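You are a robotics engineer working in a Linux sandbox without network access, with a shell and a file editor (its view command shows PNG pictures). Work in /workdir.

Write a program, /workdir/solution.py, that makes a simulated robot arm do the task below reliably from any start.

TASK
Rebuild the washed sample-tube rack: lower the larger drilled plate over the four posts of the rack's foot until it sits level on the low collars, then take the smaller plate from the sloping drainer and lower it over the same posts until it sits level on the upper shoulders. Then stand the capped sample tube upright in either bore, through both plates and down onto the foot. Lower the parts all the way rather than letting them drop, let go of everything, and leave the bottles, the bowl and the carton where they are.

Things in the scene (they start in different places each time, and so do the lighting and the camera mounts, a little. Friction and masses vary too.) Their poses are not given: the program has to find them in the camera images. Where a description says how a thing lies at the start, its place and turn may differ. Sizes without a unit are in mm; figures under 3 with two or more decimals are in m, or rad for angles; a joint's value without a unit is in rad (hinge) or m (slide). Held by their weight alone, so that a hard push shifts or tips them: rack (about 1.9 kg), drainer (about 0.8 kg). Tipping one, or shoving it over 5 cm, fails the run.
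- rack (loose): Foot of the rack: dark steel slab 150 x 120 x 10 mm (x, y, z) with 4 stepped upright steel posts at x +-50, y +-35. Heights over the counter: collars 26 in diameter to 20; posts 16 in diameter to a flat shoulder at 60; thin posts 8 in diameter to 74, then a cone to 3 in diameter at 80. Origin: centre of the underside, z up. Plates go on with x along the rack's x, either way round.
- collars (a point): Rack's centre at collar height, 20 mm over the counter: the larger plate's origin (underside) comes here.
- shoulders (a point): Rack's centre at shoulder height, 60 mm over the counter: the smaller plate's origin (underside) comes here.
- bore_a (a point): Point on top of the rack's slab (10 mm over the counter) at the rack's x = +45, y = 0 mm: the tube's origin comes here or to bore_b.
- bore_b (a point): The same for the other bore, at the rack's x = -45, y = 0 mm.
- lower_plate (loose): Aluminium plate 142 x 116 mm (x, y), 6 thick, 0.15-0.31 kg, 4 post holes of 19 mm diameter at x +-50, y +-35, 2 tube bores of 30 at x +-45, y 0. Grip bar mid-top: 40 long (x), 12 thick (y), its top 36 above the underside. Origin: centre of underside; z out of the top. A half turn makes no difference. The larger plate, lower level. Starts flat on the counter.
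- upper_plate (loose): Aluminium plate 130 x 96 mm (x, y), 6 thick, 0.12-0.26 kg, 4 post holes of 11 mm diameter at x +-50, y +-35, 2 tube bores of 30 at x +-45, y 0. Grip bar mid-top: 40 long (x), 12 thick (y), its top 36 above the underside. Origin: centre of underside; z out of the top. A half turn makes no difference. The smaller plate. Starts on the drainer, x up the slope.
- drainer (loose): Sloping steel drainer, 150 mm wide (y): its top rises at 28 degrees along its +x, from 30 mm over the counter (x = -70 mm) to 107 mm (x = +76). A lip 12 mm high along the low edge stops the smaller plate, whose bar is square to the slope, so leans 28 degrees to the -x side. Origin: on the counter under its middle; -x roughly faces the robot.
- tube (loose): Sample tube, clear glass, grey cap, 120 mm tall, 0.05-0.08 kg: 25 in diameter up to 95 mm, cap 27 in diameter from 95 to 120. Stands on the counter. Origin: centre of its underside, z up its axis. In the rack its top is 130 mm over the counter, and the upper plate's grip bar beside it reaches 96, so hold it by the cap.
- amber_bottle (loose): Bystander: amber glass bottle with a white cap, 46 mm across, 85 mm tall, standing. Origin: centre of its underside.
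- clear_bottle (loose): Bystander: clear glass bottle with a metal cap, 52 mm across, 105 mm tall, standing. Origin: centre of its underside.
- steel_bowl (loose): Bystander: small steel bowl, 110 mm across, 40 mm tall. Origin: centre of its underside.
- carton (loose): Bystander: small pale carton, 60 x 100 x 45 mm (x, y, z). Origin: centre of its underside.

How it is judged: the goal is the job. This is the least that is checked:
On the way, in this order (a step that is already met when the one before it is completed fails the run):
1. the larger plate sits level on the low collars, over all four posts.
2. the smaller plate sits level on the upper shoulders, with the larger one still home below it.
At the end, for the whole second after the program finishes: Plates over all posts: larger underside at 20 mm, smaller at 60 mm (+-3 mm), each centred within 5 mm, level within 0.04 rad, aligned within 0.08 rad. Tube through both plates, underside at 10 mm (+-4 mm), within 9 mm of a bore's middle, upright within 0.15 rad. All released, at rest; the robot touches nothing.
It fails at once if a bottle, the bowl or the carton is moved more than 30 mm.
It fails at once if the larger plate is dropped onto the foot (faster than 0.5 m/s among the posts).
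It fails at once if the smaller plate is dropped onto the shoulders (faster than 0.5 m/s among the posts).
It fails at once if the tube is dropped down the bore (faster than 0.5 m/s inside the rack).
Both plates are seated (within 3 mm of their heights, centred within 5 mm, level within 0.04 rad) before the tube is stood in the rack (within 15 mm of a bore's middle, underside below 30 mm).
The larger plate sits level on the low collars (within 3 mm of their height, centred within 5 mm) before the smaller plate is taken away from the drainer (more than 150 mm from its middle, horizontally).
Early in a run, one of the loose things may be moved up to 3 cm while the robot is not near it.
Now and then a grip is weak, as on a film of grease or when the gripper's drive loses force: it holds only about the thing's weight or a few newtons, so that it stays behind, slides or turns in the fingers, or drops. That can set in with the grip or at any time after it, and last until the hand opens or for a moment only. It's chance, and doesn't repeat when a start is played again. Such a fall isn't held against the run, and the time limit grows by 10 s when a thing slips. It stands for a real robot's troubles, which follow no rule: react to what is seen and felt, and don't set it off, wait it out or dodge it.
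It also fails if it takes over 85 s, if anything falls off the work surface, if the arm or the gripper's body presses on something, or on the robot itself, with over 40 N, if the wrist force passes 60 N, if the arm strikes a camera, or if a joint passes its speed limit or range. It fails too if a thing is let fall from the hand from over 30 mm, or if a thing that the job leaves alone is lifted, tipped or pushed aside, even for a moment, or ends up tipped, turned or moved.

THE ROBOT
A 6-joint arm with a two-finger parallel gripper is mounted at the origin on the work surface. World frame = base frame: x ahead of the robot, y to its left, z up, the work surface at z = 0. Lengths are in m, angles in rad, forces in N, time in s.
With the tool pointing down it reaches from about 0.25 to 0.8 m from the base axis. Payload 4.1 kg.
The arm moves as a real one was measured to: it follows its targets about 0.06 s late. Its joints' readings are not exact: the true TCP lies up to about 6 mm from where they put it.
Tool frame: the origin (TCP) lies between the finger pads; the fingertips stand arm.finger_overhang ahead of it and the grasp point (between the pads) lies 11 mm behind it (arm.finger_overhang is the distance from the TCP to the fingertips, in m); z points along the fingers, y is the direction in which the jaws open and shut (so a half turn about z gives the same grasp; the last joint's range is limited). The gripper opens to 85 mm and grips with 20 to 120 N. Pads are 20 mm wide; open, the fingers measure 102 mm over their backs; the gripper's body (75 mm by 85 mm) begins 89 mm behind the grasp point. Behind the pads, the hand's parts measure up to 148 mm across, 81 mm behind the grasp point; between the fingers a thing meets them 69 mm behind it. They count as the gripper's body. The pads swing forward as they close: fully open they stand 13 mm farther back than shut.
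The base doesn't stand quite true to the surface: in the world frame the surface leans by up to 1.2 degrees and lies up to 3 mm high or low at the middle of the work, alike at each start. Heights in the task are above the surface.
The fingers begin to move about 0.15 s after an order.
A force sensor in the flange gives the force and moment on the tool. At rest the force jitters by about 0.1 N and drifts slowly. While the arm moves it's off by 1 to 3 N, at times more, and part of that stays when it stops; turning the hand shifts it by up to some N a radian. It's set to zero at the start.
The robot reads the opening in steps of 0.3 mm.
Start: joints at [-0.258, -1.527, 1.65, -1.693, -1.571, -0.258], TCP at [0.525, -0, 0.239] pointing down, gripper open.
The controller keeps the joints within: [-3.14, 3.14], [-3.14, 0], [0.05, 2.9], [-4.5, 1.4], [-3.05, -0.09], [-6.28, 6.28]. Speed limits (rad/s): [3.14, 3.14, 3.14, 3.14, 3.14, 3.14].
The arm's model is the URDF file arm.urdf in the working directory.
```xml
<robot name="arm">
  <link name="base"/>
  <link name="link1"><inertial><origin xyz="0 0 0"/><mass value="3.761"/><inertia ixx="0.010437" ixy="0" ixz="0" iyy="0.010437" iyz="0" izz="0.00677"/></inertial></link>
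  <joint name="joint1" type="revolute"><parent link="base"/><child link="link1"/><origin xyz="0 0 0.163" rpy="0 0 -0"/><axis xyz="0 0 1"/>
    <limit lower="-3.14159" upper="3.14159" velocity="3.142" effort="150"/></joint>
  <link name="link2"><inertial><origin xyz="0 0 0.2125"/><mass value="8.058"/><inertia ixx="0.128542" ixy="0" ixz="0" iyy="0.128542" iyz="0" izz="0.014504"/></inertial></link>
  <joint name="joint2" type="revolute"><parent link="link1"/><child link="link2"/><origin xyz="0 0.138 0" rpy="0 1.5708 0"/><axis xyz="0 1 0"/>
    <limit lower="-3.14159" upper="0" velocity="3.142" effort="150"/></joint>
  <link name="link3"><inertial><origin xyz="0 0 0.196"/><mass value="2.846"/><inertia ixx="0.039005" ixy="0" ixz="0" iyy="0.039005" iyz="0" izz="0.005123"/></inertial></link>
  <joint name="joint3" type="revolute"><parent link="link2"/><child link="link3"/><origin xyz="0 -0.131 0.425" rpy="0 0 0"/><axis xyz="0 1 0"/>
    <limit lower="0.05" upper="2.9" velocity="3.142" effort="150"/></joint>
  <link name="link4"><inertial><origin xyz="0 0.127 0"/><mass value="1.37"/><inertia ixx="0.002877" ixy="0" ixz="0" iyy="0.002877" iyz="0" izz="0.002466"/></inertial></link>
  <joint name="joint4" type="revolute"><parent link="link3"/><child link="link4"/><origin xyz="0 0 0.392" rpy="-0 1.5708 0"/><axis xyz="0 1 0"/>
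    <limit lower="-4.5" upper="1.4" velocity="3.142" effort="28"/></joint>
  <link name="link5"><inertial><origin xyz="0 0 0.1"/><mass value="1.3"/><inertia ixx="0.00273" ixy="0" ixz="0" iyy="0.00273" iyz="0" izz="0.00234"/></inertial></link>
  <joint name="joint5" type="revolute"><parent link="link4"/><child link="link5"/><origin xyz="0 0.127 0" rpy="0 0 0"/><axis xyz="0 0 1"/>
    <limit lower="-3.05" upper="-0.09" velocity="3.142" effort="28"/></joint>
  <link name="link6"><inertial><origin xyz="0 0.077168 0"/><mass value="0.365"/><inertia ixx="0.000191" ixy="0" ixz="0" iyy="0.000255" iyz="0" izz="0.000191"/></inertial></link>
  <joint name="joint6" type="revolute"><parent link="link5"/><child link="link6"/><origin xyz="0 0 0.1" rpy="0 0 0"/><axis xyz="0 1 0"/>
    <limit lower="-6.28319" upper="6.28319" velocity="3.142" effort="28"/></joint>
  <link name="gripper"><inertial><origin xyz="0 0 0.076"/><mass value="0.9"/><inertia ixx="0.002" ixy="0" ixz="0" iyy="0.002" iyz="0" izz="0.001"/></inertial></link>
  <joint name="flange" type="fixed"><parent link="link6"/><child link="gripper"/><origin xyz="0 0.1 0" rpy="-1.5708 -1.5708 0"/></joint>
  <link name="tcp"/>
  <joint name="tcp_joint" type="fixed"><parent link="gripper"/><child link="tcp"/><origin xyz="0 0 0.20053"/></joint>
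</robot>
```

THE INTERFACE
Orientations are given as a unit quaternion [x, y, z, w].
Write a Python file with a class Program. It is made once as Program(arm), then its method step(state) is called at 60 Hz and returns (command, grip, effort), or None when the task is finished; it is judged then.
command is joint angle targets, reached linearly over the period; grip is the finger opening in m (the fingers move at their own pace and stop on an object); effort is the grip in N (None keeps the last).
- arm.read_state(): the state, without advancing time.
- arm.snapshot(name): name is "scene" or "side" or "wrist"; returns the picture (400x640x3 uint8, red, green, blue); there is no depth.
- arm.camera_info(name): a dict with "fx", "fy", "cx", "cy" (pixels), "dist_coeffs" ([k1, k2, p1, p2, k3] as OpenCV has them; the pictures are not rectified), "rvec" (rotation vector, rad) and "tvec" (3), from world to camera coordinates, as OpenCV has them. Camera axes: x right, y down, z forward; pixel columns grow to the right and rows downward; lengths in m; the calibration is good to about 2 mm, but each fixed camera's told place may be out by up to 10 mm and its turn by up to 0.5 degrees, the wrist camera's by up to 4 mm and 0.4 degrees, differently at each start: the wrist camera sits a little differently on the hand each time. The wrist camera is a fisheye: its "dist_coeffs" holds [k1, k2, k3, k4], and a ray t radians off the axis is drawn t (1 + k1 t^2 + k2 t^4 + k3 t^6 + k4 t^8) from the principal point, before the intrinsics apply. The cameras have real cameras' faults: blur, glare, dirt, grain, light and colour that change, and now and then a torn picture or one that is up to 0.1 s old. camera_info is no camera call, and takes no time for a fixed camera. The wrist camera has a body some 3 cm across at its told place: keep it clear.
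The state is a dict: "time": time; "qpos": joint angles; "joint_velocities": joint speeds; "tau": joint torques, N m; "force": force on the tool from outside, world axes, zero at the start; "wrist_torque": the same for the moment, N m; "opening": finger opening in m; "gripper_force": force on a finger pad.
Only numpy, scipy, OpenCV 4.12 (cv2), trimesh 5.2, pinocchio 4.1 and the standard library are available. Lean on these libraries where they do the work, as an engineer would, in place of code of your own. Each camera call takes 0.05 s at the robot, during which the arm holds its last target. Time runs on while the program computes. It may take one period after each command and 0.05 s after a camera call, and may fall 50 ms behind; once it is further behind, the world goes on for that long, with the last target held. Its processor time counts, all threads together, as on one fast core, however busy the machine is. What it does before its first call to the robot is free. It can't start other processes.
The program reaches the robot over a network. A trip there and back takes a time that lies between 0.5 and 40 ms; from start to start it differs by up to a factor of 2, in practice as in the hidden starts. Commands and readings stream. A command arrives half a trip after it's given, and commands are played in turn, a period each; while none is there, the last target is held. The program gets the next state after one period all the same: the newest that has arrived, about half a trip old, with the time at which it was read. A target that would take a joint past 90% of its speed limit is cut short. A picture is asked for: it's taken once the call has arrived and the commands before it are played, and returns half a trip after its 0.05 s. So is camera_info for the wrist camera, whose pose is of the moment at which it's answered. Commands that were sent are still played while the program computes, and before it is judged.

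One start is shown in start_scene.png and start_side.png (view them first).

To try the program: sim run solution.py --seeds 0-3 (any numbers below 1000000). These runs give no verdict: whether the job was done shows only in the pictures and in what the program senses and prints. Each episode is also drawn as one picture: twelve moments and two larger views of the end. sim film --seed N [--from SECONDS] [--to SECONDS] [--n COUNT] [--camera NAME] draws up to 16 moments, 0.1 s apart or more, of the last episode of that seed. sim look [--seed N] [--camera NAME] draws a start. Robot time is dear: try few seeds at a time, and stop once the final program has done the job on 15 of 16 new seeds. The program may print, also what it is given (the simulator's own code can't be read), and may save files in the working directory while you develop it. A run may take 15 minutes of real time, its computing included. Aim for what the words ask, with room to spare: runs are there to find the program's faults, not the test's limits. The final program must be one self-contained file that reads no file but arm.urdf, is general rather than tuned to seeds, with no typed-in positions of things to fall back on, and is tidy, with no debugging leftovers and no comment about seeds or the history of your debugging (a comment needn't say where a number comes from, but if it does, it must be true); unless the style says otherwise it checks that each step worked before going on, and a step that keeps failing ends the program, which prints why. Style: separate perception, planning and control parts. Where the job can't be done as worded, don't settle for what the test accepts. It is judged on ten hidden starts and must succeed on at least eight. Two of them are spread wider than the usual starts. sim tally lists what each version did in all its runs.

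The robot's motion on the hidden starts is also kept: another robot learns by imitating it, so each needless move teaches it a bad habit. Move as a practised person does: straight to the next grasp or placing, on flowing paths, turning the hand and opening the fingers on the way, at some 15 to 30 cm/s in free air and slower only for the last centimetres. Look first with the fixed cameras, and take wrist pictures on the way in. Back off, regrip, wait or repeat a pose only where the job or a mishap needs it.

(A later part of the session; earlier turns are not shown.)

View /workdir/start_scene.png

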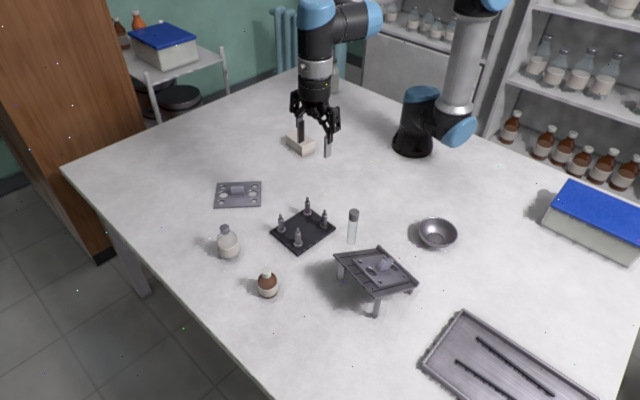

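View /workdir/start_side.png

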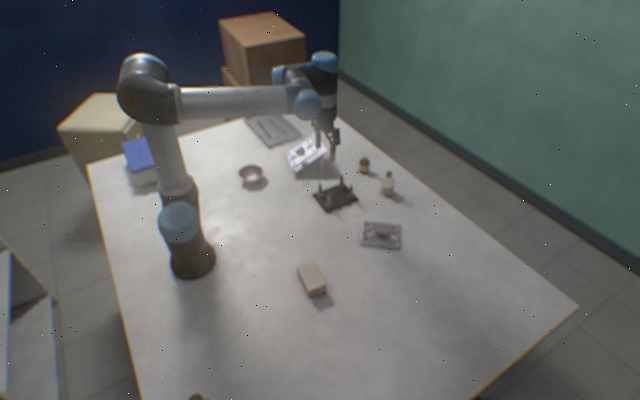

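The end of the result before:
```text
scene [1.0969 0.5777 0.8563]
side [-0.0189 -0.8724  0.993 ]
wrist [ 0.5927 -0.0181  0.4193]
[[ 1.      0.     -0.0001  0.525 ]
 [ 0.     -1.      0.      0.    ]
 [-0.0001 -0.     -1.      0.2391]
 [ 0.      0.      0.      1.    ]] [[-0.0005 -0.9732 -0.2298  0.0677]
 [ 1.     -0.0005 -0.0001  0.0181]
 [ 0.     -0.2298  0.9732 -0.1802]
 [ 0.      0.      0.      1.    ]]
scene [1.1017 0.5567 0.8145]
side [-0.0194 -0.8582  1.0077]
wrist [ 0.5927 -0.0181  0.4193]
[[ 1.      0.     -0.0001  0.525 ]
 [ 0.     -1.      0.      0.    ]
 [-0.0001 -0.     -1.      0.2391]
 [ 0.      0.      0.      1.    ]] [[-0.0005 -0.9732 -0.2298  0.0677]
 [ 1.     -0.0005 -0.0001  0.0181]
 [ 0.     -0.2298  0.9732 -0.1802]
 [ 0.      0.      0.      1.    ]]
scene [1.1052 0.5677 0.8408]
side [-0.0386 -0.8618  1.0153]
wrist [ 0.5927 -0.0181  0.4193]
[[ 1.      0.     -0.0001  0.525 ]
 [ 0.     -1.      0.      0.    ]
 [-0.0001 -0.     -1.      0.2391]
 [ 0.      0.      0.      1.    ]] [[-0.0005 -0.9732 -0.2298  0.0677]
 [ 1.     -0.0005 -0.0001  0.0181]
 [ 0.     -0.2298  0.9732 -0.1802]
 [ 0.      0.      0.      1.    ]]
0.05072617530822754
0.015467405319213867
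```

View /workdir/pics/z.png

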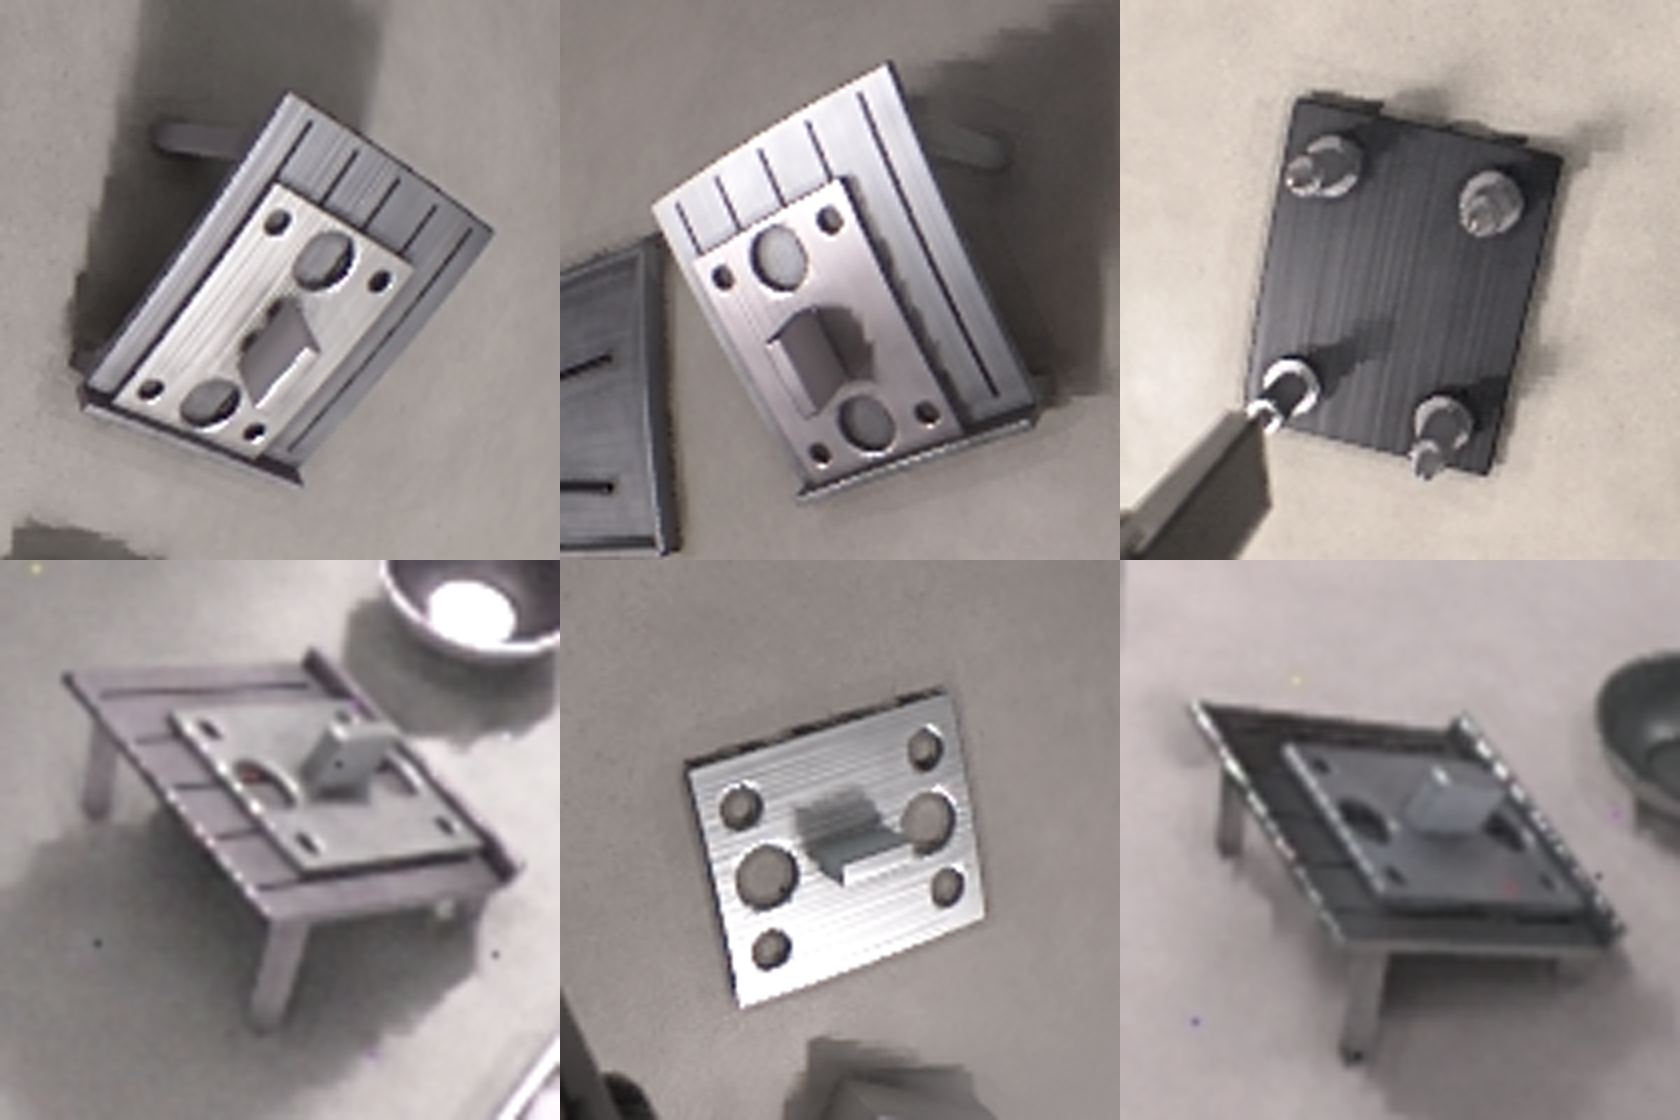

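```bash
cd /workdir; cat > dev/a_base.py <<'E'
"""Rebuild the sample-tube rack: both plates over the posts, then the tube into a bore.

Perception  matches edge models of the things to the pictures, and fuses the matches in one
            Kalman filter that also learns the camera mounts, joint offsets and counter plane.
Planning    turns the believed poses into grasps and smooth, timed tool paths.
Control     streams those paths to the arm while it watches the wrist force and the fingers.
Job         runs the steps, checks each of them and recovers from mishaps.

Poses are 4x4 matrices, units are SI, and a twist is (shift, rotation vector).
"""
from dataclasses import dataclass
from itertools import product

import cv2
import numpy as np
import pinocchio as pin
from numpy.lib.stride_tricks import sliding_window_view
from scipy.ndimage import uniform_filter1d
from scipy.spatial.transform import Rotation, Slerp

MM = 1e-3
PERIOD = 1 / 60
X, Y, Z = np.eye(3)

# Dimensions from the task description.
POSTS = list(product((-50 * MM, 50 * MM), (-35 * MM, 35 * MM)))
BORE_X = 45 * MM
SLAB_TOP, COLLAR_TOP, SHOULDER_TOP, POST_TOP = 10 * MM, 20 * MM, 60 * MM, 80 * MM
PLATE_THICKNESS = 6 * MM
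TUBE_HEIGHT = 120 * MM
DRAINER_SLOPE = np.radians(28)
FULL_OPENING = 85 * MM


# ======================================================================================
# Geometry and kinematics
# ======================================================================================

def pose(shift=(0, 0, 0), turn=(0, 0, 0)):
    result = np.eye(4)
    result[:3, :3] = pin.exp3(np.asarray(turn, float))
    result[:3, 3] = shift
    return result


def inverse(frame):
    return np.linalg.inv(frame)


def transform(frame, points):
    return points @ frame[:3, :3].T + frame[:3, 3]


def nudged(frame, shift=(0, 0, 0), turn=(0, 0, 0)):
    """The frame shifted, and turned about its own origin, along its parent's axes."""
    result = pose(turn=turn) @ frame
    result[:3, 3] = frame[:3, 3] + shift
    return result


def twist_between(start, end):
    """The twist that nudges start onto end."""
    return np.r_[end[:3, 3] - start[:3, 3], pin.log3(end[:3, :3] @ start[:3, :3].T)]


def unit(vectors):
    return vectors / (np.linalg.norm(vectors, axis=-1, keepdims=True) + 1e-12)


def steps(reach, step):
    """Multiples of step from -reach to reach."""
    count = round(reach / step)
    return np.arange(-count, count + 1) * step


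def spread(xy, z, tilt, yaw):
    """Standard deviations of a twist, from millimetres and degrees."""
    return np.r_[np.array([xy, xy, z]) * MM, np.radians([tilt, tilt, yaw])]


class Kinematics:
    def __init__(self):
        self.model = pin.buildModelFromUrdf("arm.urdf")
        self.data = self.model.createData()
        self.tcp = self.model.getFrameId("tcp")

    def forward(self, joints):
        pin.framesForwardKinematics(self.model, self.data, joints)
        return self.data.oMf[self.tcp].homogeneous

    def jacobian(self, joints):
        return pin.computeFrameJacobian(self.model, self.data, joints, self.tcp,
                                        pin.LOCAL_WORLD_ALIGNED)

    def solve(self, target, joints):
        """Joint angles near the given ones that reach target; None if there are none in range."""
        for _ in range(30):
            error = twist_between(self.forward(joints), target)
            if np.abs(error).max() < 1e-6:
                room = np.minimum(joints - self.model.lowerPositionLimit,
                                  self.model.upperPositionLimit - joints)
                return joints if room.min() > 0.03 else None
            change = np.linalg.solve(self.jacobian(joints), error)
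            joints = joints + change / max(1, np.abs(change).max() / 0.4)
        return None


E
cat > dev/b_vision.py <<'E'
# ======================================================================================
# Perception: edge models
# ======================================================================================

EDGE_SPACING = 3 * MM
SKIN = 0.2 * MM  # solids are shrunk by this much, so that they don't hide their own outline


def line_edge(start, end):
    """Samples of a straight edge, as rows of (point, tangent)."""
    count = max(1, round(np.linalg.norm(end - start) / EDGE_SPACING))
    points = start + np.outer((np.arange(count) + 0.5) / count, end - start)
    return np.hstack([points, np.tile(unit(end - start), (count, 1))])


def ring_edge(x, y, z, radius):
    """Samples of a level circular edge, as rows of (point, tangent)."""
    angle = np.linspace(0, 2 * np.pi, round(2 * np.pi * radius / EDGE_SPACING), endpoint=False)
    cos, sin, zero = np.cos(angle), np.sin(angle), np.zeros_like(angle)
    return np.column_stack([x + radius * cos, y + radius * sin, z + zero, -sin, cos, zero])


def transform_edges(frame, edges):
    return np.hstack([transform(frame, edges[:, :3]), edges[:, 3:] @ frame[:3, :3].T])


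class Box:
    """A box with the centre of its underside at frame, drilled along z by (x, y, radius) holes."""

    def __init__(self, size, frame=np.eye(4), holes=()):
        self.half = np.array(size) / 2
        self.holes = holes
        centre = frame @ pose(self.half * Z)
        self.to_local = inverse(centre)
        corners = np.array(list(product((-1, 1), repeat=3))) * self.half
        edges = [line_edge(a, b) for a, b in product(corners, corners)
                 if np.count_nonzero(b - a) == 1 and (b - a).sum() > 0]
        edges += [ring_edge(x, y, side * self.half[2], radius)
                  for x, y, radius in holes for side in (-1, 1)]
        self.samples = transform_edges(centre, np.vstack(edges))

    def edges(self, eye):
        return self.samples

    def hides(self, points, eye):
        points = transform(self.to_local, points)
        rays = transform(self.to_local, eye) - points + 1e-12
        faces = np.sign(rays) * (self.half - SKIN)
        enter = np.maximum(((-faces - points) / rays).max(axis=1), 0)
        leave = np.minimum(((faces - points) / rays).min(axis=1), 1)
        hidden = enter < leave
        if self.holes:
            ends = points[:, :2] + np.stack([enter, leave])[..., None] * rays[:, :2]
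            for x, y, radius in self.holes:
                hidden &= np.hypot(ends[..., 0] - x, ends[..., 1] - y).max(axis=0) > radius + SKIN
        return hidden


class Cylinder:
    """An upright cylinder."""

    def __init__(self, x, y, diameter, bottom, top):
        self.axis, self.radius = np.array([x, y]), diameter / 2
        self.bottom, self.top = bottom, top
        self.rims = np.vstack([ring_edge(x, y, z, self.radius) for z in (bottom, top)])
        self.spine = line_edge(np.array([x, y, bottom]), np.array([x, y, top]))

    def edges(self, eye):
        dx, dy = eye[:2] - self.axis
        distance = np.hypot(dx, dy)
        if distance <= self.radius:
            return self.rims
        angles = np.arctan2(dy, dx) + np.array([-1, 1]) * np.arccos(self.radius / distance)
        flanks = [self.spine + self.radius * np.array([np.cos(a), np.sin(a), 0, 0, 0, 0])
                  for a in angles]
        return np.vstack([self.rims, *flanks])

    def hides(self, points, eye):
        rays = eye - points + 1e-12
        low = (self.bottom + SKIN - points[:, 2]) / rays[:, 2]
        high = (self.top - SKIN - points[:, 2]) / rays[:, 2]
        enter, leave = np.maximum(np.minimum(low, high), 0), np.minimum(np.maximum(low, high), 1)
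        start, run = points[:, :2] - self.axis, rays[:, :2]
        nearest = np.clip(-(start * run).sum(axis=1) / (run * run).sum(axis=1), enter, leave)
        miss = np.hypot(*(start + nearest[:, None] * run).T)
        return (enter < leave) & (miss < self.radius - SKIN)


class Shape:
    """A rigid group of solids that knows which of its edges are visible from where."""

    SKETCH_SIZE = 128
    DIRECTIONS = Rotation.from_euler(
        "yz", [(lean, around) for lean in np.radians(np.arange(6, 180, 14))
               for around in np.linspace(0, 2 * np.pi, round(3 + 21 * np.sin(lean)), False)]
    ).apply(Z)

    def __init__(self, solids):
        self.solids = solids
        self.centre = np.vstack([solid.edges(Z) for solid in solids])[:, :3].mean(axis=0)
        views = [self.visible_edges(self.centre + 0.7 * way) for way in self.DIRECTIONS]
        self.sketches = np.array([
            edges[np.linspace(0, len(edges) - 1, self.SKETCH_SIZE).astype(int)] for edges in views])

    def hides(self, points, eye):
        return np.any([solid.hides(points, eye) for solid in self.solids], axis=0)

    def visible_edges(self, eye):
        edges = np.vstack([solid.edges(eye) for solid in self.solids])
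        return edges[~self.hides(edges[:, :3], eye)]

    def sketch(self, eye):
        """A quick, thinned-out stand-in for visible_edges."""
        return self.sketches[np.argmax(self.DIRECTIONS @ (eye - self.centre))]


def plate_solids(length, width, post_hole, frame=np.eye(4)):
    holes = [(x, y, post_hole / 2) for x, y in POSTS] + [(x, 0, 15 * MM) for x in (-BORE_X, BORE_X)]
    return [Box((length, width, PLATE_THICKNESS), frame, holes),
            Box((40 * MM, 12 * MM, 30 * MM), frame @ pose(PLATE_THICKNESS * Z))]


DECK_FOOT = pose((-70 * MM, 0, 30 * MM), -DRAINER_SLOPE * Y)  # low edge of the drainer's top
ON_DRAINER = DECK_FOOT @ pose(65 * MM * X)                    # the smaller plate against the lip


def build_shapes():
    post_steps = [(26 * MM, SLAB_TOP, COLLAR_TOP), (16 * MM, COLLAR_TOP, SHOULDER_TOP),
                  (8 * MM, SHOULDER_TOP, 74 * MM)]
    upper_size = (130 * MM, 96 * MM, 11 * MM)
    deck = Box((165 * MM, 150 * MM, 4 * MM), DECK_FOOT @ pose((82.5 * MM, 0, -4 * MM)))
    lip = Box((4 * MM, 150 * MM, 12 * MM), DECK_FOOT @ pose(-2 * MM * X))
    return {
        "rack": Shape([Box((150 * MM, 120 * MM, SLAB_TOP))]
                      + [Cylinder(x, y, *step) for x, y in POSTS for step in post_steps]),
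        "lower": Shape(plate_solids(142 * MM, 116 * MM, 19 * MM)),
        "upper": Shape(plate_solids(*upper_size)),
        "drainer": Shape([deck, lip] + plate_solids(*upper_size, ON_DRAINER)),
        "tube": Shape([Cylinder(0, 0, 25 * MM, 0, 95 * MM),
                       Cylinder(0, 0, 27 * MM, 95 * MM, TUBE_HEIGHT)]),
    }


# ======================================================================================
# Perception: pictures
# ======================================================================================

class Lens:
    def __init__(self, info, fisheye):
        self.matrix = np.array([[info["fx"], 0, info["cx"]], [0, info["fy"], info["cy"]], [0, 0, 1]])
        self.distortion = np.asarray(info["dist_coeffs"], float)
        self.model = cv2.fisheye if fisheye else cv2
        self.shift_columns = slice(11, 14) if fisheye else slice(3, 6)

    def project(self, points):
        """Pixels of points given in camera axes, and their derivatives by those points."""
        pixels, slopes = self.model.projectPoints(
            np.ascontiguousarray(points).reshape(-1, 1, 3), np.zeros(3), np.zeros(3),
            self.matrix, self.distortion)
        return pixels.reshape(-1, 2), slopes[:, self.shift_columns].reshape(-1, 2, 3)


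def hand_mask(lens, mount, opening, size):
    """The pixels of a wrist picture that the gripper covers."""
    gap = opening / 2 / MM - 2
    tip = 10 - 13 * (opening / FULL_OPENING) ** 2
    # Cross-sections of a finger from its tip to the body: z, half width, inner y, outer y.
    sections = [(tip, 13, gap, gap + 13), (tip - 42, 13, gap, gap + 14),
                (tip - 48, 20, gap - 3, gap + 30), (-78, 22, 0, 72), (-100, 40, 0, 76),
                (-150, 45, 0, 76)]
    mask = np.zeros(size, np.uint8)
    for side, pair in product((-1, 1), zip(sections, sections[1:])):
        corners = np.array([(x, side * y, z) for z, half, inner, outer in pair
                            for x in (-half, half) for y in (inner, outer)]) * MM
        pixels, _ = lens.project(transform(inverse(mount), corners))
        cv2.fillConvexPoly(mask, cv2.convexHull(pixels.round().astype(np.int32)), 1)
    return mask > 0


@dataclass
class EdgeFit:
    frame: np.ndarray        # the pose that fits the picture best
    information: np.ndarray  # what the edges alone tell of the twist from the expected pose:
    evidence: np.ndarray     # information matrix and information vector
    support: float           # share of the visible model edges that the picture confirms


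class View:
    """One picture, prepared for edge matching. eye is the camera's believed pose."""

    BINS = 12     # edge directions told apart
    BORDER = 128  # pixels of padding, so that a sketch can slide off the picture

    def __init__(self, camera, lens, eye, joints, picture, covered):
        self.camera, self.lens, self.eye, self.joints = camera, lens, eye, joints
        self.covered = covered
        grey = cv2.cvtColor(picture.astype(np.float32), cv2.COLOR_RGB2GRAY)
        ring = np.array([[1, 1, 1], [1, 0, 1], [1, 1, 1]], np.uint8)
        grey = np.clip(grey, cv2.erode(grey, ring), cv2.dilate(grey, ring))  # stuck pixels
        grey = cv2.GaussianBlur(grey, (0, 0), 0.6)
        light = cv2.blur(grey, (21, 21)) + 25
        dx, dy = (cv2.Scharr(grey, cv2.CV_32F, *order) / (32 * light) for order in ((1, 0), (0, 1)))
        grain = np.median(np.hypot(dx[::4, ::4], dy[::4, ::4]))
        faint = 2.5 * grain + 0.006
        self.dx, self.dy = dx / faint, dy / faint  # 1 is the slope of a barely visible edge
        self.responses = self._responses()

    def _responses(self):
        """For each edge direction, a map (0 to 255) of how clearly such an edge runs nearby."""
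        xx, yy = self.dx ** 2, self.dy ** 2
        scale = ~self.covered * np.float32(255) / (xx + yy + 1)
        cos, sin, strength = (xx - yy) * scale, 2 * self.dx * self.dy * scale, (xx + yy) * scale
        maps = []
        for angle in np.arange(self.BINS) * 2 * np.pi / self.BINS:
            agreement = cv2.addWeighted(cos, np.cos(angle), sin, np.sin(angle), 0)
            response = cv2.addWeighted(agreement, 2, strength, -1, 0, dtype=cv2.CV_8U)
            response = cv2.addWeighted(response, 0.4, cv2.dilate(response, None), 0.6, 0)
            maps.append(np.pad(response, self.BORDER))
        return np.array(maps)

    def project(self, points):
        """Pixels of world points, and their derivatives by those points."""
        pixels, slopes = self.lens.project(transform(inverse(self.eye), points))
        return pixels, (slopes.reshape(-1, 3) @ self.eye[:3, :3].T).reshape(-1, 2, 3)

    def project_edges(self, edges):
        """Pixels, edge normals in the picture, and motion along those per shift of the point."""
        pixels, slopes = self.project(edges[:, :3])
        along = unit(np.einsum("nij,nj->ni", slopes, edges[:, 3:]))
        normals = along[:, ::-1] * (-1, 1)
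        return pixels, normals, np.einsum("ni,nij->nj", normals, slopes)

    def eye_in(self, frame):
        return (self.eye[:3, 3] - frame[:3, 3]) @ frame[:3, :3]

    def scores(self, shape, frames, shifts):
        """How well (0 to 1) the shape matches at each of some nearby frames, for each shift."""
        edges = np.vstack([transform_edges(f, shape.sketch(self.eye_in(f))) for f in frames])
        pixels, normals, _ = self.project_edges(edges)
        bins = np.round(np.arctan2(normals[:, 1], normals[:, 0]) * self.BINS / np.pi).astype(int)
        moved, _ = self.project(edges[:, :3].mean(axis=0) + np.vstack([np.zeros(3), shifts]))
        limit = self.BORDER // 2 - 1
        slides = np.clip(np.round(moved[1:] - moved[0]), -limit, limit).astype(int)
        first = slides.min(axis=0)
        width, height = slides.max(axis=0) - first + 1
        windows = sliding_window_view(self.responses, (height, width), axis=(1, 2))
        last = windows.shape[2] - 1, windows.shape[1] - 1
        columns, rows = np.clip(np.round(pixels) + first + self.BORDER, 0, last).astype(int).T
        picks = np.stack([bins % self.BINS, rows, columns]).reshape(3, len(frames), -1)
        sums = np.array([windows[tuple(picks[:, i])].sum(axis=0, dtype=np.uint16)
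                         for i in range(len(frames))])
        columns, rows = (slides - first).T
        return sums[:, rows, columns] / np.float32(255 * shape.SKETCH_SIZE)

    def best_match(self, shape, frames, shifts):
        """The best score among the shifted frames, and that frame."""
        scores = self.scores(shape, frames, shifts)
        frame, shift = np.unravel_index(scores.argmax(), scores.shape)
        return scores[frame, shift], nudged(frames[frame], shifts[shift])

    def exposed_edges(self, shape, frame, others):
        """The shape's edges that neither it, the gripper nor the other (shape, frame)s hide."""
        edges = shape.visible_edges(self.eye_in(frame))
        for other, other_frame in others:
            points = transform(inverse(other_frame) @ frame, edges[:, :3])
            edges = edges[~other.hides(points, self.eye_in(other_frame))]
        if len(edges) == 0:
            return edges
        pixels, _ = self.project(transform(frame, edges[:, :3]))
        inside = np.clip(pixels, 4, np.array(self.covered.shape[::-1]) - 5)
        columns, rows = inside.round().astype(int).T
        return edges[(inside == pixels).all(axis=1) & ~self.covered[rows, columns]]

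    def nearest_edges(self, pixels, normals, reach):
        """Distance along each normal to the likeliest edge in the picture, and how clear it is."""
        offsets = steps(reach + 1, 0.5)
        probes = (pixels[:, None] + offsets[:, None] * normals[:, None]).astype(np.float32)
        dx, dy = (cv2.remap(slope, probes, None, cv2.INTER_CUBIC) for slope in (self.dx, self.dy))
        across = np.abs(dx * normals[:, :1] + dy * normals[:, 1:])
        before, here, after = across[:, :-2], across[:, 1:-1], across[:, 2:]
        clarity = (across ** 2 / (dx ** 2 + dy ** 2 + 1))[:, 1:-1] ** 2
        clarity *= (here > before) & (here >= after)
        appeal = clarity * np.sqrt(here) * np.exp(-(offsets[1:-1] / reach) ** 2)
        pick = np.arange(len(pixels)), appeal.argmax(axis=1)
        bend = np.maximum((2 * here - before - after)[pick], 1e-6)
        fraction = np.clip(0.25 * (after - before)[pick] / bend, -0.25, 0.25)
        return offsets[1:-1][pick[1]] + fraction, clarity[pick]

    def fit(self, shape, frame, expected, covariance, others=()):
        """Refine frame onto the picture's edges, under a Gaussian prior. None if out of sight."""
        prior = np.linalg.inv(covariance)
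        for stage, reach in enumerate((4, 3, 2, 1.5, 1.2)):
            if stage in (0, 2):
                model = self.exposed_edges(shape, frame, others)
                if len(model) < 15:
                    return None
            edges = transform_edges(frame, model)
            pixels, normals, motion = self.project_edges(edges)
            rows = np.hstack([motion, np.cross(edges[:, :3] - frame[:3, 3], motion)])
            misses, clarity = self.nearest_edges(pixels, normals, reach)
            wanted = misses + rows @ twist_between(expected, frame)
            for tolerance in np.array([0.8, 0.5, 0.35]) * reach:
                weighted = rows.T * (clarity / (1 + (misses / tolerance) ** 2))
                information, evidence = weighted @ rows, weighted @ wanted
                twist = np.linalg.solve(information + prior, evidence)
                misses = wanted - rows @ twist
            frame = nudged(expected, twist[:3], twist[3:])
        support = np.mean(np.sqrt(clarity) * np.exp(-(misses / 0.9) ** 2))
        return EdgeFit(frame, information, evidence, support)


E
cat > dev/t1.py <<'E'
import sys,pickle,time
exec(open('dev/a_base.py').read()+open('dev/b_vision.py').read())
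cv2.setNumThreads(1);np.set_printoptions(precision=3,suppress=True,linewidth=200)
t=time.time();S=build_shapes();print(time.time()-t);K=Kinematics()
def grid(r,s): return np.array([(x,y,0) for x in steps(r,s) for y in steps(r,s)])
G1=grid(.06,.003);G2=grid(.021,.003);G3=grid(.009,.0015)
def draw(im,v,sh,f,col,k=2):
    e=v.exposed_edges(sh,f,[])
    if len(e):
      for p in v.project(transform(f,e[:,:3]))[0]:
        x,y=((p+.5)*k-.5).round().astype(int); im[y,x]=col
out=[]
for s in range(24):
    d=pickle.load(open(f'data/s{s}.pkl','rb'));V={};t=time.time()
    for n in('scene','side','wrist'):
        i=d[n][1];L=Lens(i,n=='wrist');eye=inverse(pose(i['tvec'],i['rvec']));q=d['st']['qpos']
        m=hand_mask(L,inverse(K.forward(q))@eye,.085,(400,640)) if n=='wrist' else np.zeros((400,640),bool)
        V[n]=View(n,L,eye,q,d[n][0][0],m)
    print('seed',s,'prep',time.time()-t)
    ims={n:cv2.resize(d[n][0][0][...,::-1],None,fx=2,fy=2) for n in V}
    ims['wrist'][cv2.resize(cv2.Canny(V['wrist'].covered.astype(np.uint8)*255,1,2),None,fx=2,fy=2)>128]=255
    for name in('rack','drainer','lower','tube'):
        t=time.time();c=[]
        for x in np.arange(.3,.8,.12):
          for y in steps(.48,.12):
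            if np.hypot(x,y)>.85: continue
            yaws=[0] if name=='tube' else np.arctan2(y,x)+steps(.9,.13) if name=='drainer' else np.arange(24)*np.pi/24
            c.append(V['scene'].best_match(S[name],[pose((x,y,0),a*Z) for a in yaws],G1))
        c.sort(key=lambda a:-a[0]);r=[]
        for k,(sc,f) in enumerate(c[:12]):
            fs=lambda f:[nudged(f,turn=a*Z) for a in (-.06,0,.06)]
            s0,f=V['scene'].best_match(S[name],fs(f),G3)
            ss=[s0]+[V[n].best_match(S[name],fs(f),G2)[0] for n in('side','wrist')]
            r.append((sum(ss),np.array(ss),f,k))
        r.sort(key=lambda a:-a[0]);b=r[0];n2=[a for a in r if np.linalg.norm(a[2][:3,3]-b[2][:3,3])>.03][0]
        print(' ',name,b[2][:2,3],'%.2f'%np.arctan2(b[2][1,0],b[2][0,0]),b[1],b[3],'| 2nd',n2[2][:2,3],n2[1],'margin %.2f t %.2f'%(b[0]-n2[0],time.time()-t))
        for n in V: draw(ims[n],V[n],S[name],b[2],(0,255,0))
    out.append(ims)
for k in range(2): cv2.imwrite(f'pics/t{k}.png',np.vstack([np.hstack([o['scene'][220:660,340:940] for o in out[k*12+r*3:k*12+r*3+3]]) for r in range(4)]))
cv2.imwrite('pics/z.png',np.vstack([out[4]['wrist'],out[9]['wrist']]))
E
OMP_NUM_THREADS=1 python3 dev/t1.py
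```

View /workdir/pics/z.png

```text
0.7117569446563721
seed 0 prep 0.11145234107971191
  rack [0.497 0.057] 2.88 [0.694 0.652 0.539] 0 | 2nd [0.581 0.294] [0.396 0.435 0.423] margin 0.63 t 0.32
  drainer [ 0.624 -0.325] 0.15 [0.666 0.735 0.73 ] 0 | 2nd [0.591 0.546] [0.317 0.421 0.409] margin 0.98 t 0.19
  lower [0.578 0.294] 2.09 [0.58  0.631 0.756] 2 | 2nd [0.497 0.054] [0.552 0.62  0.446] margin 0.35 t 0.19
  tube [ 0.497 -0.105] -0.06 [0.533 0.567 0.835] 3 | 2nd [0.551 0.075] [0.47  0.35  0.483] margin 0.63 t 0.05
seed 1 prep 0.052756309509277344
  rack [0.613 0.054] 0.26 [0.681 0.658 0.685] 1 | 2nd [0.566 0.237] [0.476 0.404 0.441] margin 0.70 t 0.19
  drainer [ 0.477 -0.438] 0.12 [0.689 0.732 0.572] 1 | 2nd [0.603 0.255] [0.447 0.286 0.241] margin 1.02 t 0.13
  lower [0.558 0.238] 2.03 [0.695 0.715 0.725] 0 | 2nd [0.615 0.052] [0.548 0.638 0.547] margin 0.40 t 0.18
  tube [ 0.515 -0.124] -0.06 [0.591 0.568 0.711] 3 | 2nd [ 0.516 -0.381] [0.456 0.427 0.433] margin 0.55 t 0.06
seed 2 prep 0.053366661071777344
  rack [ 0.666 -0.032] 2.94 [0.688 0.609 0.76 ] 0 | 2nd [0.604 0.292] [0.442 0.48  0.461] margin 0.67 t 0.19
  drainer [ 0.451 -0.361] -0.77 [0.783 0.728 0.365] 0 | 2nd [ 0.48  -0.327] [0.644 0.497 0.239] margin 0.50 t 0.13
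  lower [0.598 0.291] 2.94 [0.71  0.656 0.859] 8 | 2nd [ 0.664 -0.036] [0.525 0.616 0.501] margin 0.58 t 0.19
  tube [ 0.494 -0.017] 0.06 [0.714 0.694 0.68 ] 2 | 2nd [ 0.539 -0.355] [0.449 0.59  0.495] margin 0.55 t 0.06
seed 3 prep 0.052490949630737305
  rack [0.637 0.039] 0.07 [0.734 0.547 0.72 ] 0 | 2nd [0.599 0.276] [0.495 0.441 0.477] margin 0.59 t 0.19
  drainer [ 0.534 -0.333] -0.46 [0.76  0.668 0.775] 0 | 2nd [0.645 0.549] [0.369 0.251 0.368] margin 1.21 t 0.13
  lower [0.593 0.276] 1.57 [0.752 0.679 0.789] 0 | 2nd [0.637 0.038] [0.603 0.563 0.536] margin 0.52 t 0.18
  tube [ 0.535 -0.051] 0.06 [0.611 0.454 0.747] 6 | 2nd [ 0.612 -0.315] [0.509 0.47  0.453] margin 0.38 t 0.06
seed 4 prep 0.052884817123413086
  rack [ 0.555 -0.1  ] 2.94 [0.661 0.618 0.771] 0 | 2nd [0.539 0.255] [0.494 0.328 0.403] margin 0.83 t 0.19
  drainer [ 0.509 -0.325] -0.33 [0.751 0.51  0.628] 0 | 2nd [0.624 0.549] [0.387 0.297 0.37 ] margin 0.83 t 0.13
  lower [0.533 0.252] 0.99 [0.849 0.456 0.709] 0 | 2nd [ 0.557 -0.103] [0.564 0.575 0.532] margin 0.34 t 0.18
  tube [ 0.604 -0.095] 0.06 [0.436 0.295 0.493] 6 | 2nd [ 0.581 -0.297] [0.517 0.264 0.415] margin 0.03 t 0.06
seed 5 prep 0.050434112548828125
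  rack [0.597 0.132] 3.07 [0.726 0.655 0.751] 1 | 2nd [ 0.441 -0.3  ] [0.388 0.494 0.287] margin 0.96 t 0.19
  drainer [0.393 0.395] -0.26 [0.633 0.67  0.043] 0 | 2nd [0.607 0.541] [0.368 0.324 0.429] margin 0.23 t 0.13
  lower [0.598 0.131] 3.07 [0.57  0.653 0.565] 1 | 2nd [ 0.438 -0.304] [0.602 0.649 0.386] margin 0.15 t 0.18
  tube [0.443 0.032] 0.06 [0.593 0.635 0.069] 3 | 2nd [0.642 0.154] [0.471 0.441 0.381] margin 0.00 t 0.05
seed 6 prep 0.055745840072631836
  rack [0.628 0.099] -0.06 [0.704 0.645 0.672] 0 | 2nd [ 0.643 -0.235] [0.426 0.371 0.413] margin 0.81 t 0.18
  drainer [0.522 0.328] -0.32 [0.693 0.618 0.426] 0 | 2nd [0.481 0.333] [0.414 0.432 0.266] margin 0.63 t 0.13
  lower [ 0.639 -0.237] 0.79 [0.666 0.507 0.699] 0 | 2nd [0.631 0.096] [0.589 0.61  0.488] margin 0.18 t 0.18
  tube [ 0.551 -0.012] 0.06 [0.682 0.36  0.68 ] 1 | 2nd [0.675 0.123] [0.403 0.419 0.385] margin 0.51 t 0.06
seed 7 prep 0.052022457122802734
  rack [0.569 0.072] 3.01 [0.75  0.568 0.751] 0 | 2nd [0.538 0.343] [0.455 0.496 0.414] margin 0.70 t 0.18
  drainer [ 0.521 -0.343] -0.26 [0.764 0.718 0.786] 0 | 2nd [ 0.531 -0.307] [0.578 0.727 0.713] margin 0.25 t 0.13
  lower [0.533 0.339] 2.17 [0.764 0.68  0.711] 0 | 2nd [0.566 0.069] [0.575 0.593 0.525] margin 0.46 t 0.18
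  tube [ 0.479 -0.054] 0.06 [0.735 0.546 0.57 ] 11 | 2nd [ 0.557 -0.328] [0.559 0.424 0.364] margin 0.50 t 0.06
seed 8 prep 0.05087900161743164
  rack [0.628 0.041] 0.19 [0.636 0.67  0.729] 0 | 2nd [ 0.517 -0.234] [0.323 0.408 0.473] margin 0.83 t 0.19
  drainer [0.57  0.235] -0.23 [0.693 0.604 0.682] 0 | 2nd [0.566 0.186] [0.425 0.597 0.461] margin 0.50 t 0.13
  lower [ 0.513 -0.243] 1.83 [0.618 0.629 0.724] 0 | 2nd [0.628 0.039] [0.548 0.603 0.548] margin 0.27 t 0.18
  tube [ 0.501 -0.019] 0.00 [0.568 0.467 0.712] 2 | 2nd [0.631 0.204] [0.506 0.44  0.574] margin 0.23 t 0.05
seed 9 prep 0.049642086029052734
  rack [0.642 0.013] 0.13 [0.738 0.612 0.723] 0 | 2nd [ 0.566 -0.395] [0.433 0.449 0.452] margin 0.74 t 0.19
  drainer [0.627 0.273] 0.16 [0.576 0.429 0.687] 0 | 2nd [0.607 0.544] [0.349 0.262 0.301] margin 0.78 t 0.13
  lower [ 0.569 -0.389] 2.36 [0.729 0.533 0.765] 0 | 2nd [0.64  0.009] [0.596 0.537 0.516] margin 0.38 t 0.18
  tube [ 0.505 -0.072] 0.06 [0.688 0.563 0.783] 2 | 2nd [0.672 0.331] [0.415 0.605 0.343] margin 0.67 t 0.06
seed 10 prep 0.056980133056640625
  rack [ 0.537 -0.079] 2.95 [0.709 0.593 0.644] 0 | 2nd [0.472 0.264] [0.518 0.472 0.281] margin 0.67 t 0.19
  drainer [ 0.552 -0.273] 0.17 [0.706 0.742 0.715] 0 | 2nd [ 0.591 -0.202] [0.471 0.37  0.264] margin 1.06 t 0.14
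  lower [0.468 0.264] 2.68 [0.675 0.655 0.431] 0 | 2nd [ 0.536 -0.085] [0.568 0.575 0.516] margin 0.10 t 0.19
  tube [ 0.594 -0.234] 0.00 [0.409 0.428 0.469] 7 | 2nd [ 0.587 -0.202] [0.415 0.424 0.432] margin 0.03 t 0.06
seed 11 prep 0.050933122634887695
  rack [ 0.457 -0.085] 2.94 [0.652 0.659 0.4  ] 0 | 2nd [ 0.67  -0.241] [0.484 0.413 0.469] margin 0.35 t 0.19
  drainer [0.403 0.408] 0.13 [0.61  0.522 0.112] 0 | 2nd [ 0.72  -0.191] [0.434 0.248 0.265] margin 0.30 t 0.13
  lower [ 0.667 -0.247] 2.29 [0.677 0.699 0.739] 0 | 2nd [0.566 0.541] [0.411 0.42  0.449] margin 0.83 t 0.18
  tube [0.494 0.072] 0.06 [0.712 0.423 0.744] 0 | 2nd [ 0.544 -0.057] [0.439 0.269 0.5  ] margin 0.67 t 0.06
seed 12 prep 0.047554969787597656
  rack [0.528 0.159] 3.01 [0.66  0.659 0.587] 0 | 2nd [ 0.542 -0.238] [0.378 0.356 0.388] margin 0.78 t 0.19
  drainer [ 0.57  -0.189] 0.10 [0.68  0.659 0.741] 0 | 2nd [ 0.625 -0.087] [0.38  0.277 0.229] margin 1.19 t 0.13
  lower [0.562 0.325] 0.32 [0.658 0.541 0.717] 0 | 2nd [0.527 0.159] [0.529 0.638 0.485] margin 0.26 t 0.18
  tube [0.469 0.057] 0.06 [0.681 0.438 0.289] 1 | 2nd [ 0.59  -0.177] [0.428 0.403 0.573] margin 0.00 t 0.05
seed 13 prep 0.04639434814453125
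  rack [0.563 0.048] 3.01 [0.746 0.609 0.737] 0 | 2nd [ 0.648 -0.216] [0.374 0.371 0.367] margin 0.98 t 0.19
  drainer [ 0.684 -0.172] -0.05 [0.731 0.677 0.667] 0 | 2nd [ 0.738 -0.174] [0.437 0.42  0.295] margin 0.92 t 0.14
  lower [0.563 0.045] 3.01 [0.573 0.581 0.56 ] 1 | 2nd [0.424 0.367] [0.762 0.461 0.266] margin 0.23 t 0.19
  tube [0.436 0.032] 0.06 [0.715 0.574 0.058] 1 | 2nd [0.46  0.051] [0.548 0.527 0.055] margin 0.22 t 0.05
seed 14 prep 0.05040693283081055
  rack [0.557 0.105] 0.19 [0.684 0.648 0.754] 0 | 2nd [0.624 0.537] [0.326 0.324 0.427] margin 1.01 t 0.19
  drainer [0.506 0.345] 0.33 [0.632 0.5   0.441] 0 | 2nd [0.522 0.306] [0.331 0.413 0.28 ] margin 0.55 t 0.14
  lower [ 0.463 -0.199] 0.79 [0.751 0.577 0.448] 0 | 2nd [0.556 0.105] [0.566 0.605 0.542] margin 0.06 t 0.18
  tube [ 0.43  -0.002] 0.06 [0.644 0.549 0.01 ] 3 | 2nd [0.494 0.403] [0.386 0.367 0.327] margin 0.12 t 0.05
seed 15 prep 0.04485583305358887
  rack [0.504 0.108] 2.94 [0.726 0.574 0.488] 0 | 2nd [ 0.443 -0.208] [0.557 0.484 0.22 ] margin 0.53 t 0.19
  drainer [0.519 0.321] 0.33 [0.582 0.396 0.431] 0 | 2nd [0.594 0.345] [0.418 0.262 0.281] margin 0.45 t 0.14
  lower [ 0.44  -0.211] 2.42 [0.778 0.573 0.326] 0 | 2nd [0.501 0.106] [0.597 0.516 0.404] margin 0.16 t 0.18
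  tube [ 0.279 -0.298] -0.06 [0.732 0.671 0.   ] 1 | 2nd [0.582 0.282] [0.404 0.367 0.504] margin 0.13 t 0.06
seed 16 prep 0.055237770080566406
  rack [0.673 0.079] 3.07 [0.673 0.668 0.754] 0 | 2nd [0.599 0.306] [0.452 0.401 0.422] margin 0.82 t 0.18
  drainer [ 0.48  -0.285] 0.17 [0.622 0.605 0.297] 1 | 2nd [0.664 0.544] [0.376 0.324 0.228] margin 0.60 t 0.13
  lower [0.592 0.298] 0.20 [0.733 0.671 0.752] 2 | 2nd [0.673 0.084] [0.536 0.652 0.499] margin 0.47 t 0.18
  tube [0.507 0.106] 0.00 [0.762 0.416 0.565] 0 | 2nd [ 0.561 -0.314] [0.423 0.326 0.339] margin 0.65 t 0.06
seed 17 prep 0.049443960189819336
  rack [0.597 0.005] -0.06 [0.742 0.576 0.732] 1 | 2nd [ 0.453 -0.375] [0.442 0.322 0.239] margin 1.05 t 0.18
  drainer [0.489 0.323] 0.14 [0.67  0.592 0.378] 0 | 2nd [0.619 0.544] [0.394 0.25  0.369] margin 0.63 t 0.17
  lower [0.599 0.   ] 3.07 [0.591 0.575 0.555] 2 | 2nd [ 0.451 -0.386] [0.691 0.432 0.496] margin 0.10 t 0.21
  tube [ 0.499 -0.101] 0.06 [0.699 0.357 0.643] 3 | 2nd [0.535 0.383] [0.487 0.319 0.493] margin 0.40 t 0.07
seed 18 prep 0.06479096412658691
  rack [ 0.494 -0.02 ] 2.94 [0.656 0.68  0.438] 0 | 2nd [ 0.518 -0.26 ] [0.499 0.475 0.378] margin 0.42 t 0.23
  drainer [0.584 0.282] 0.42 [0.585 0.492 0.662] 0 | 2nd [0.648 0.549] [0.361 0.388 0.299] margin 0.69 t 0.17
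  lower [ 0.518 -0.266] 1.50 [0.729 0.548 0.697] 0 | 2nd [ 0.492 -0.021] [0.591 0.611 0.324] margin 0.45 t 0.21
  tube [0.552 0.091] 0.06 [0.514 0.428 0.676] 3 | 2nd [0.569 0.33 ] [0.44  0.369 0.356] margin 0.45 t 0.07
seed 19 prep 0.06382298469543457
  rack [ 0.622 -0.051] 2.94 [0.678 0.673 0.708] 1 | 2nd [ 0.525 -0.235] [0.448 0.477 0.469] margin 0.66 t 0.31
  drainer [0.524 0.244] -0.49 [0.713 0.732 0.619] 0 | 2nd [0.531 0.298] [0.454 0.348 0.335] margin 0.93 t 0.22
  lower [ 0.515 -0.247] 0.00 [0.734 0.577 0.879] 0 | 2nd [ 0.624 -0.046] [0.552 0.657 0.518] margin 0.46 t 0.35
  tube [0.483 0.018] 0.06 [0.772 0.522 0.715] 0 | 2nd [0.56  0.177] [0.448 0.492 0.455] margin 0.62 t 0.08
seed 20 prep 0.07109808921813965
  rack [ 0.601 -0.108] 0.00 [0.656 0.681 0.792] 0 | 2nd [ 0.462 -0.318] [0.493 0.411 0.33 ] margin 0.89 t 0.32
  drainer [0.488 0.234] 0.09 [0.625 0.684 0.37 ] 0 | 2nd [0.609 0.546] [0.401 0.35  0.367] margin 0.56 t 0.21
  lower [ 0.451 -0.325] 0.58 [0.742 0.649 0.49 ] 0 | 2nd [ 0.6   -0.115] [0.528 0.631 0.52 ] margin 0.20 t 0.29
  tube [ 0.466 -0.137] -0.06 [0.692 0.521 0.415] 0 | 2nd [0.582 0.228] [0.554 0.363 0.338] margin 0.37 t 0.09
seed 21 prep 0.07008981704711914
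  rack [ 0.637 -0.035] 2.95 [0.726 0.467 0.715] 0 | 2nd [ 0.682 -0.222] [0.458 0.402 0.499] margin 0.55 t 0.31
  drainer [0.579 0.229] -0.23 [0.682 0.473 0.723] 0 | 2nd [0.575 0.189] [0.355 0.404 0.549] margin 0.57 t 0.24
  lower [ 0.673 -0.232] 0.73 [0.728 0.633 0.747] 0 | 2nd [ 0.637 -0.036] [0.562 0.518 0.517] margin 0.51 t 0.32
  tube [ 0.689 -0.021] -0.06 [0.456 0.295 0.61 ] 6 | 2nd [ 0.72  -0.186] [0.406 0.292 0.479] margin 0.18 t 0.10
seed 22 prep 0.05460858345031738
  rack [0.521 0.027] 0.07 [0.723 0.57  0.749] 0 | 2nd [ 0.612 -0.252] [0.467 0.5   0.506] margin 0.57 t 0.21
  drainer [0.608 0.294] 0.01 [0.684 0.583 0.79 ] 3 | 2nd [0.555 0.048] [0.352 0.259 0.231] margin 1.22 t 0.14
  lower [ 0.61  -0.254] 2.88 [0.767 0.772 0.773] 0 | 2nd [0.516 0.023] [0.619 0.595 0.518] margin 0.58 t 0.28
  tube [0.56 0.06] -0.06 [0.452 0.374 0.561] 6 | 2nd [0.658 0.36 ] [0.398 0.518 0.391] margin 0.08 t 0.09
seed 23 prep 0.06980443000793457
  rack [ 0.573 -0.039] 2.94 [0.725 0.671 0.707] 0 | 2nd [ 0.619 -0.251] [0.437 0.393 0.411] margin 0.86 t 0.20
  drainer [ 0.649 -0.281] -0.03 [0.754 0.677 0.707] 0 | 2nd [ 0.658 -0.181] [0.466 0.328 0.345] margin 1.00 t 0.14
  lower [ 0.569 -0.041] 2.94 [0.575 0.625 0.488] 1 | 2nd [0.459 0.324] [0.66  0.497 0.439] margin 0.09 t 0.19
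  tube [ 0.625 -0.021] -0.06 [0.451 0.307 0.602] 6 | 2nd [ 0.699 -0.213] [0.497 0.353 0.446] margin 0.06 t 0.06
```

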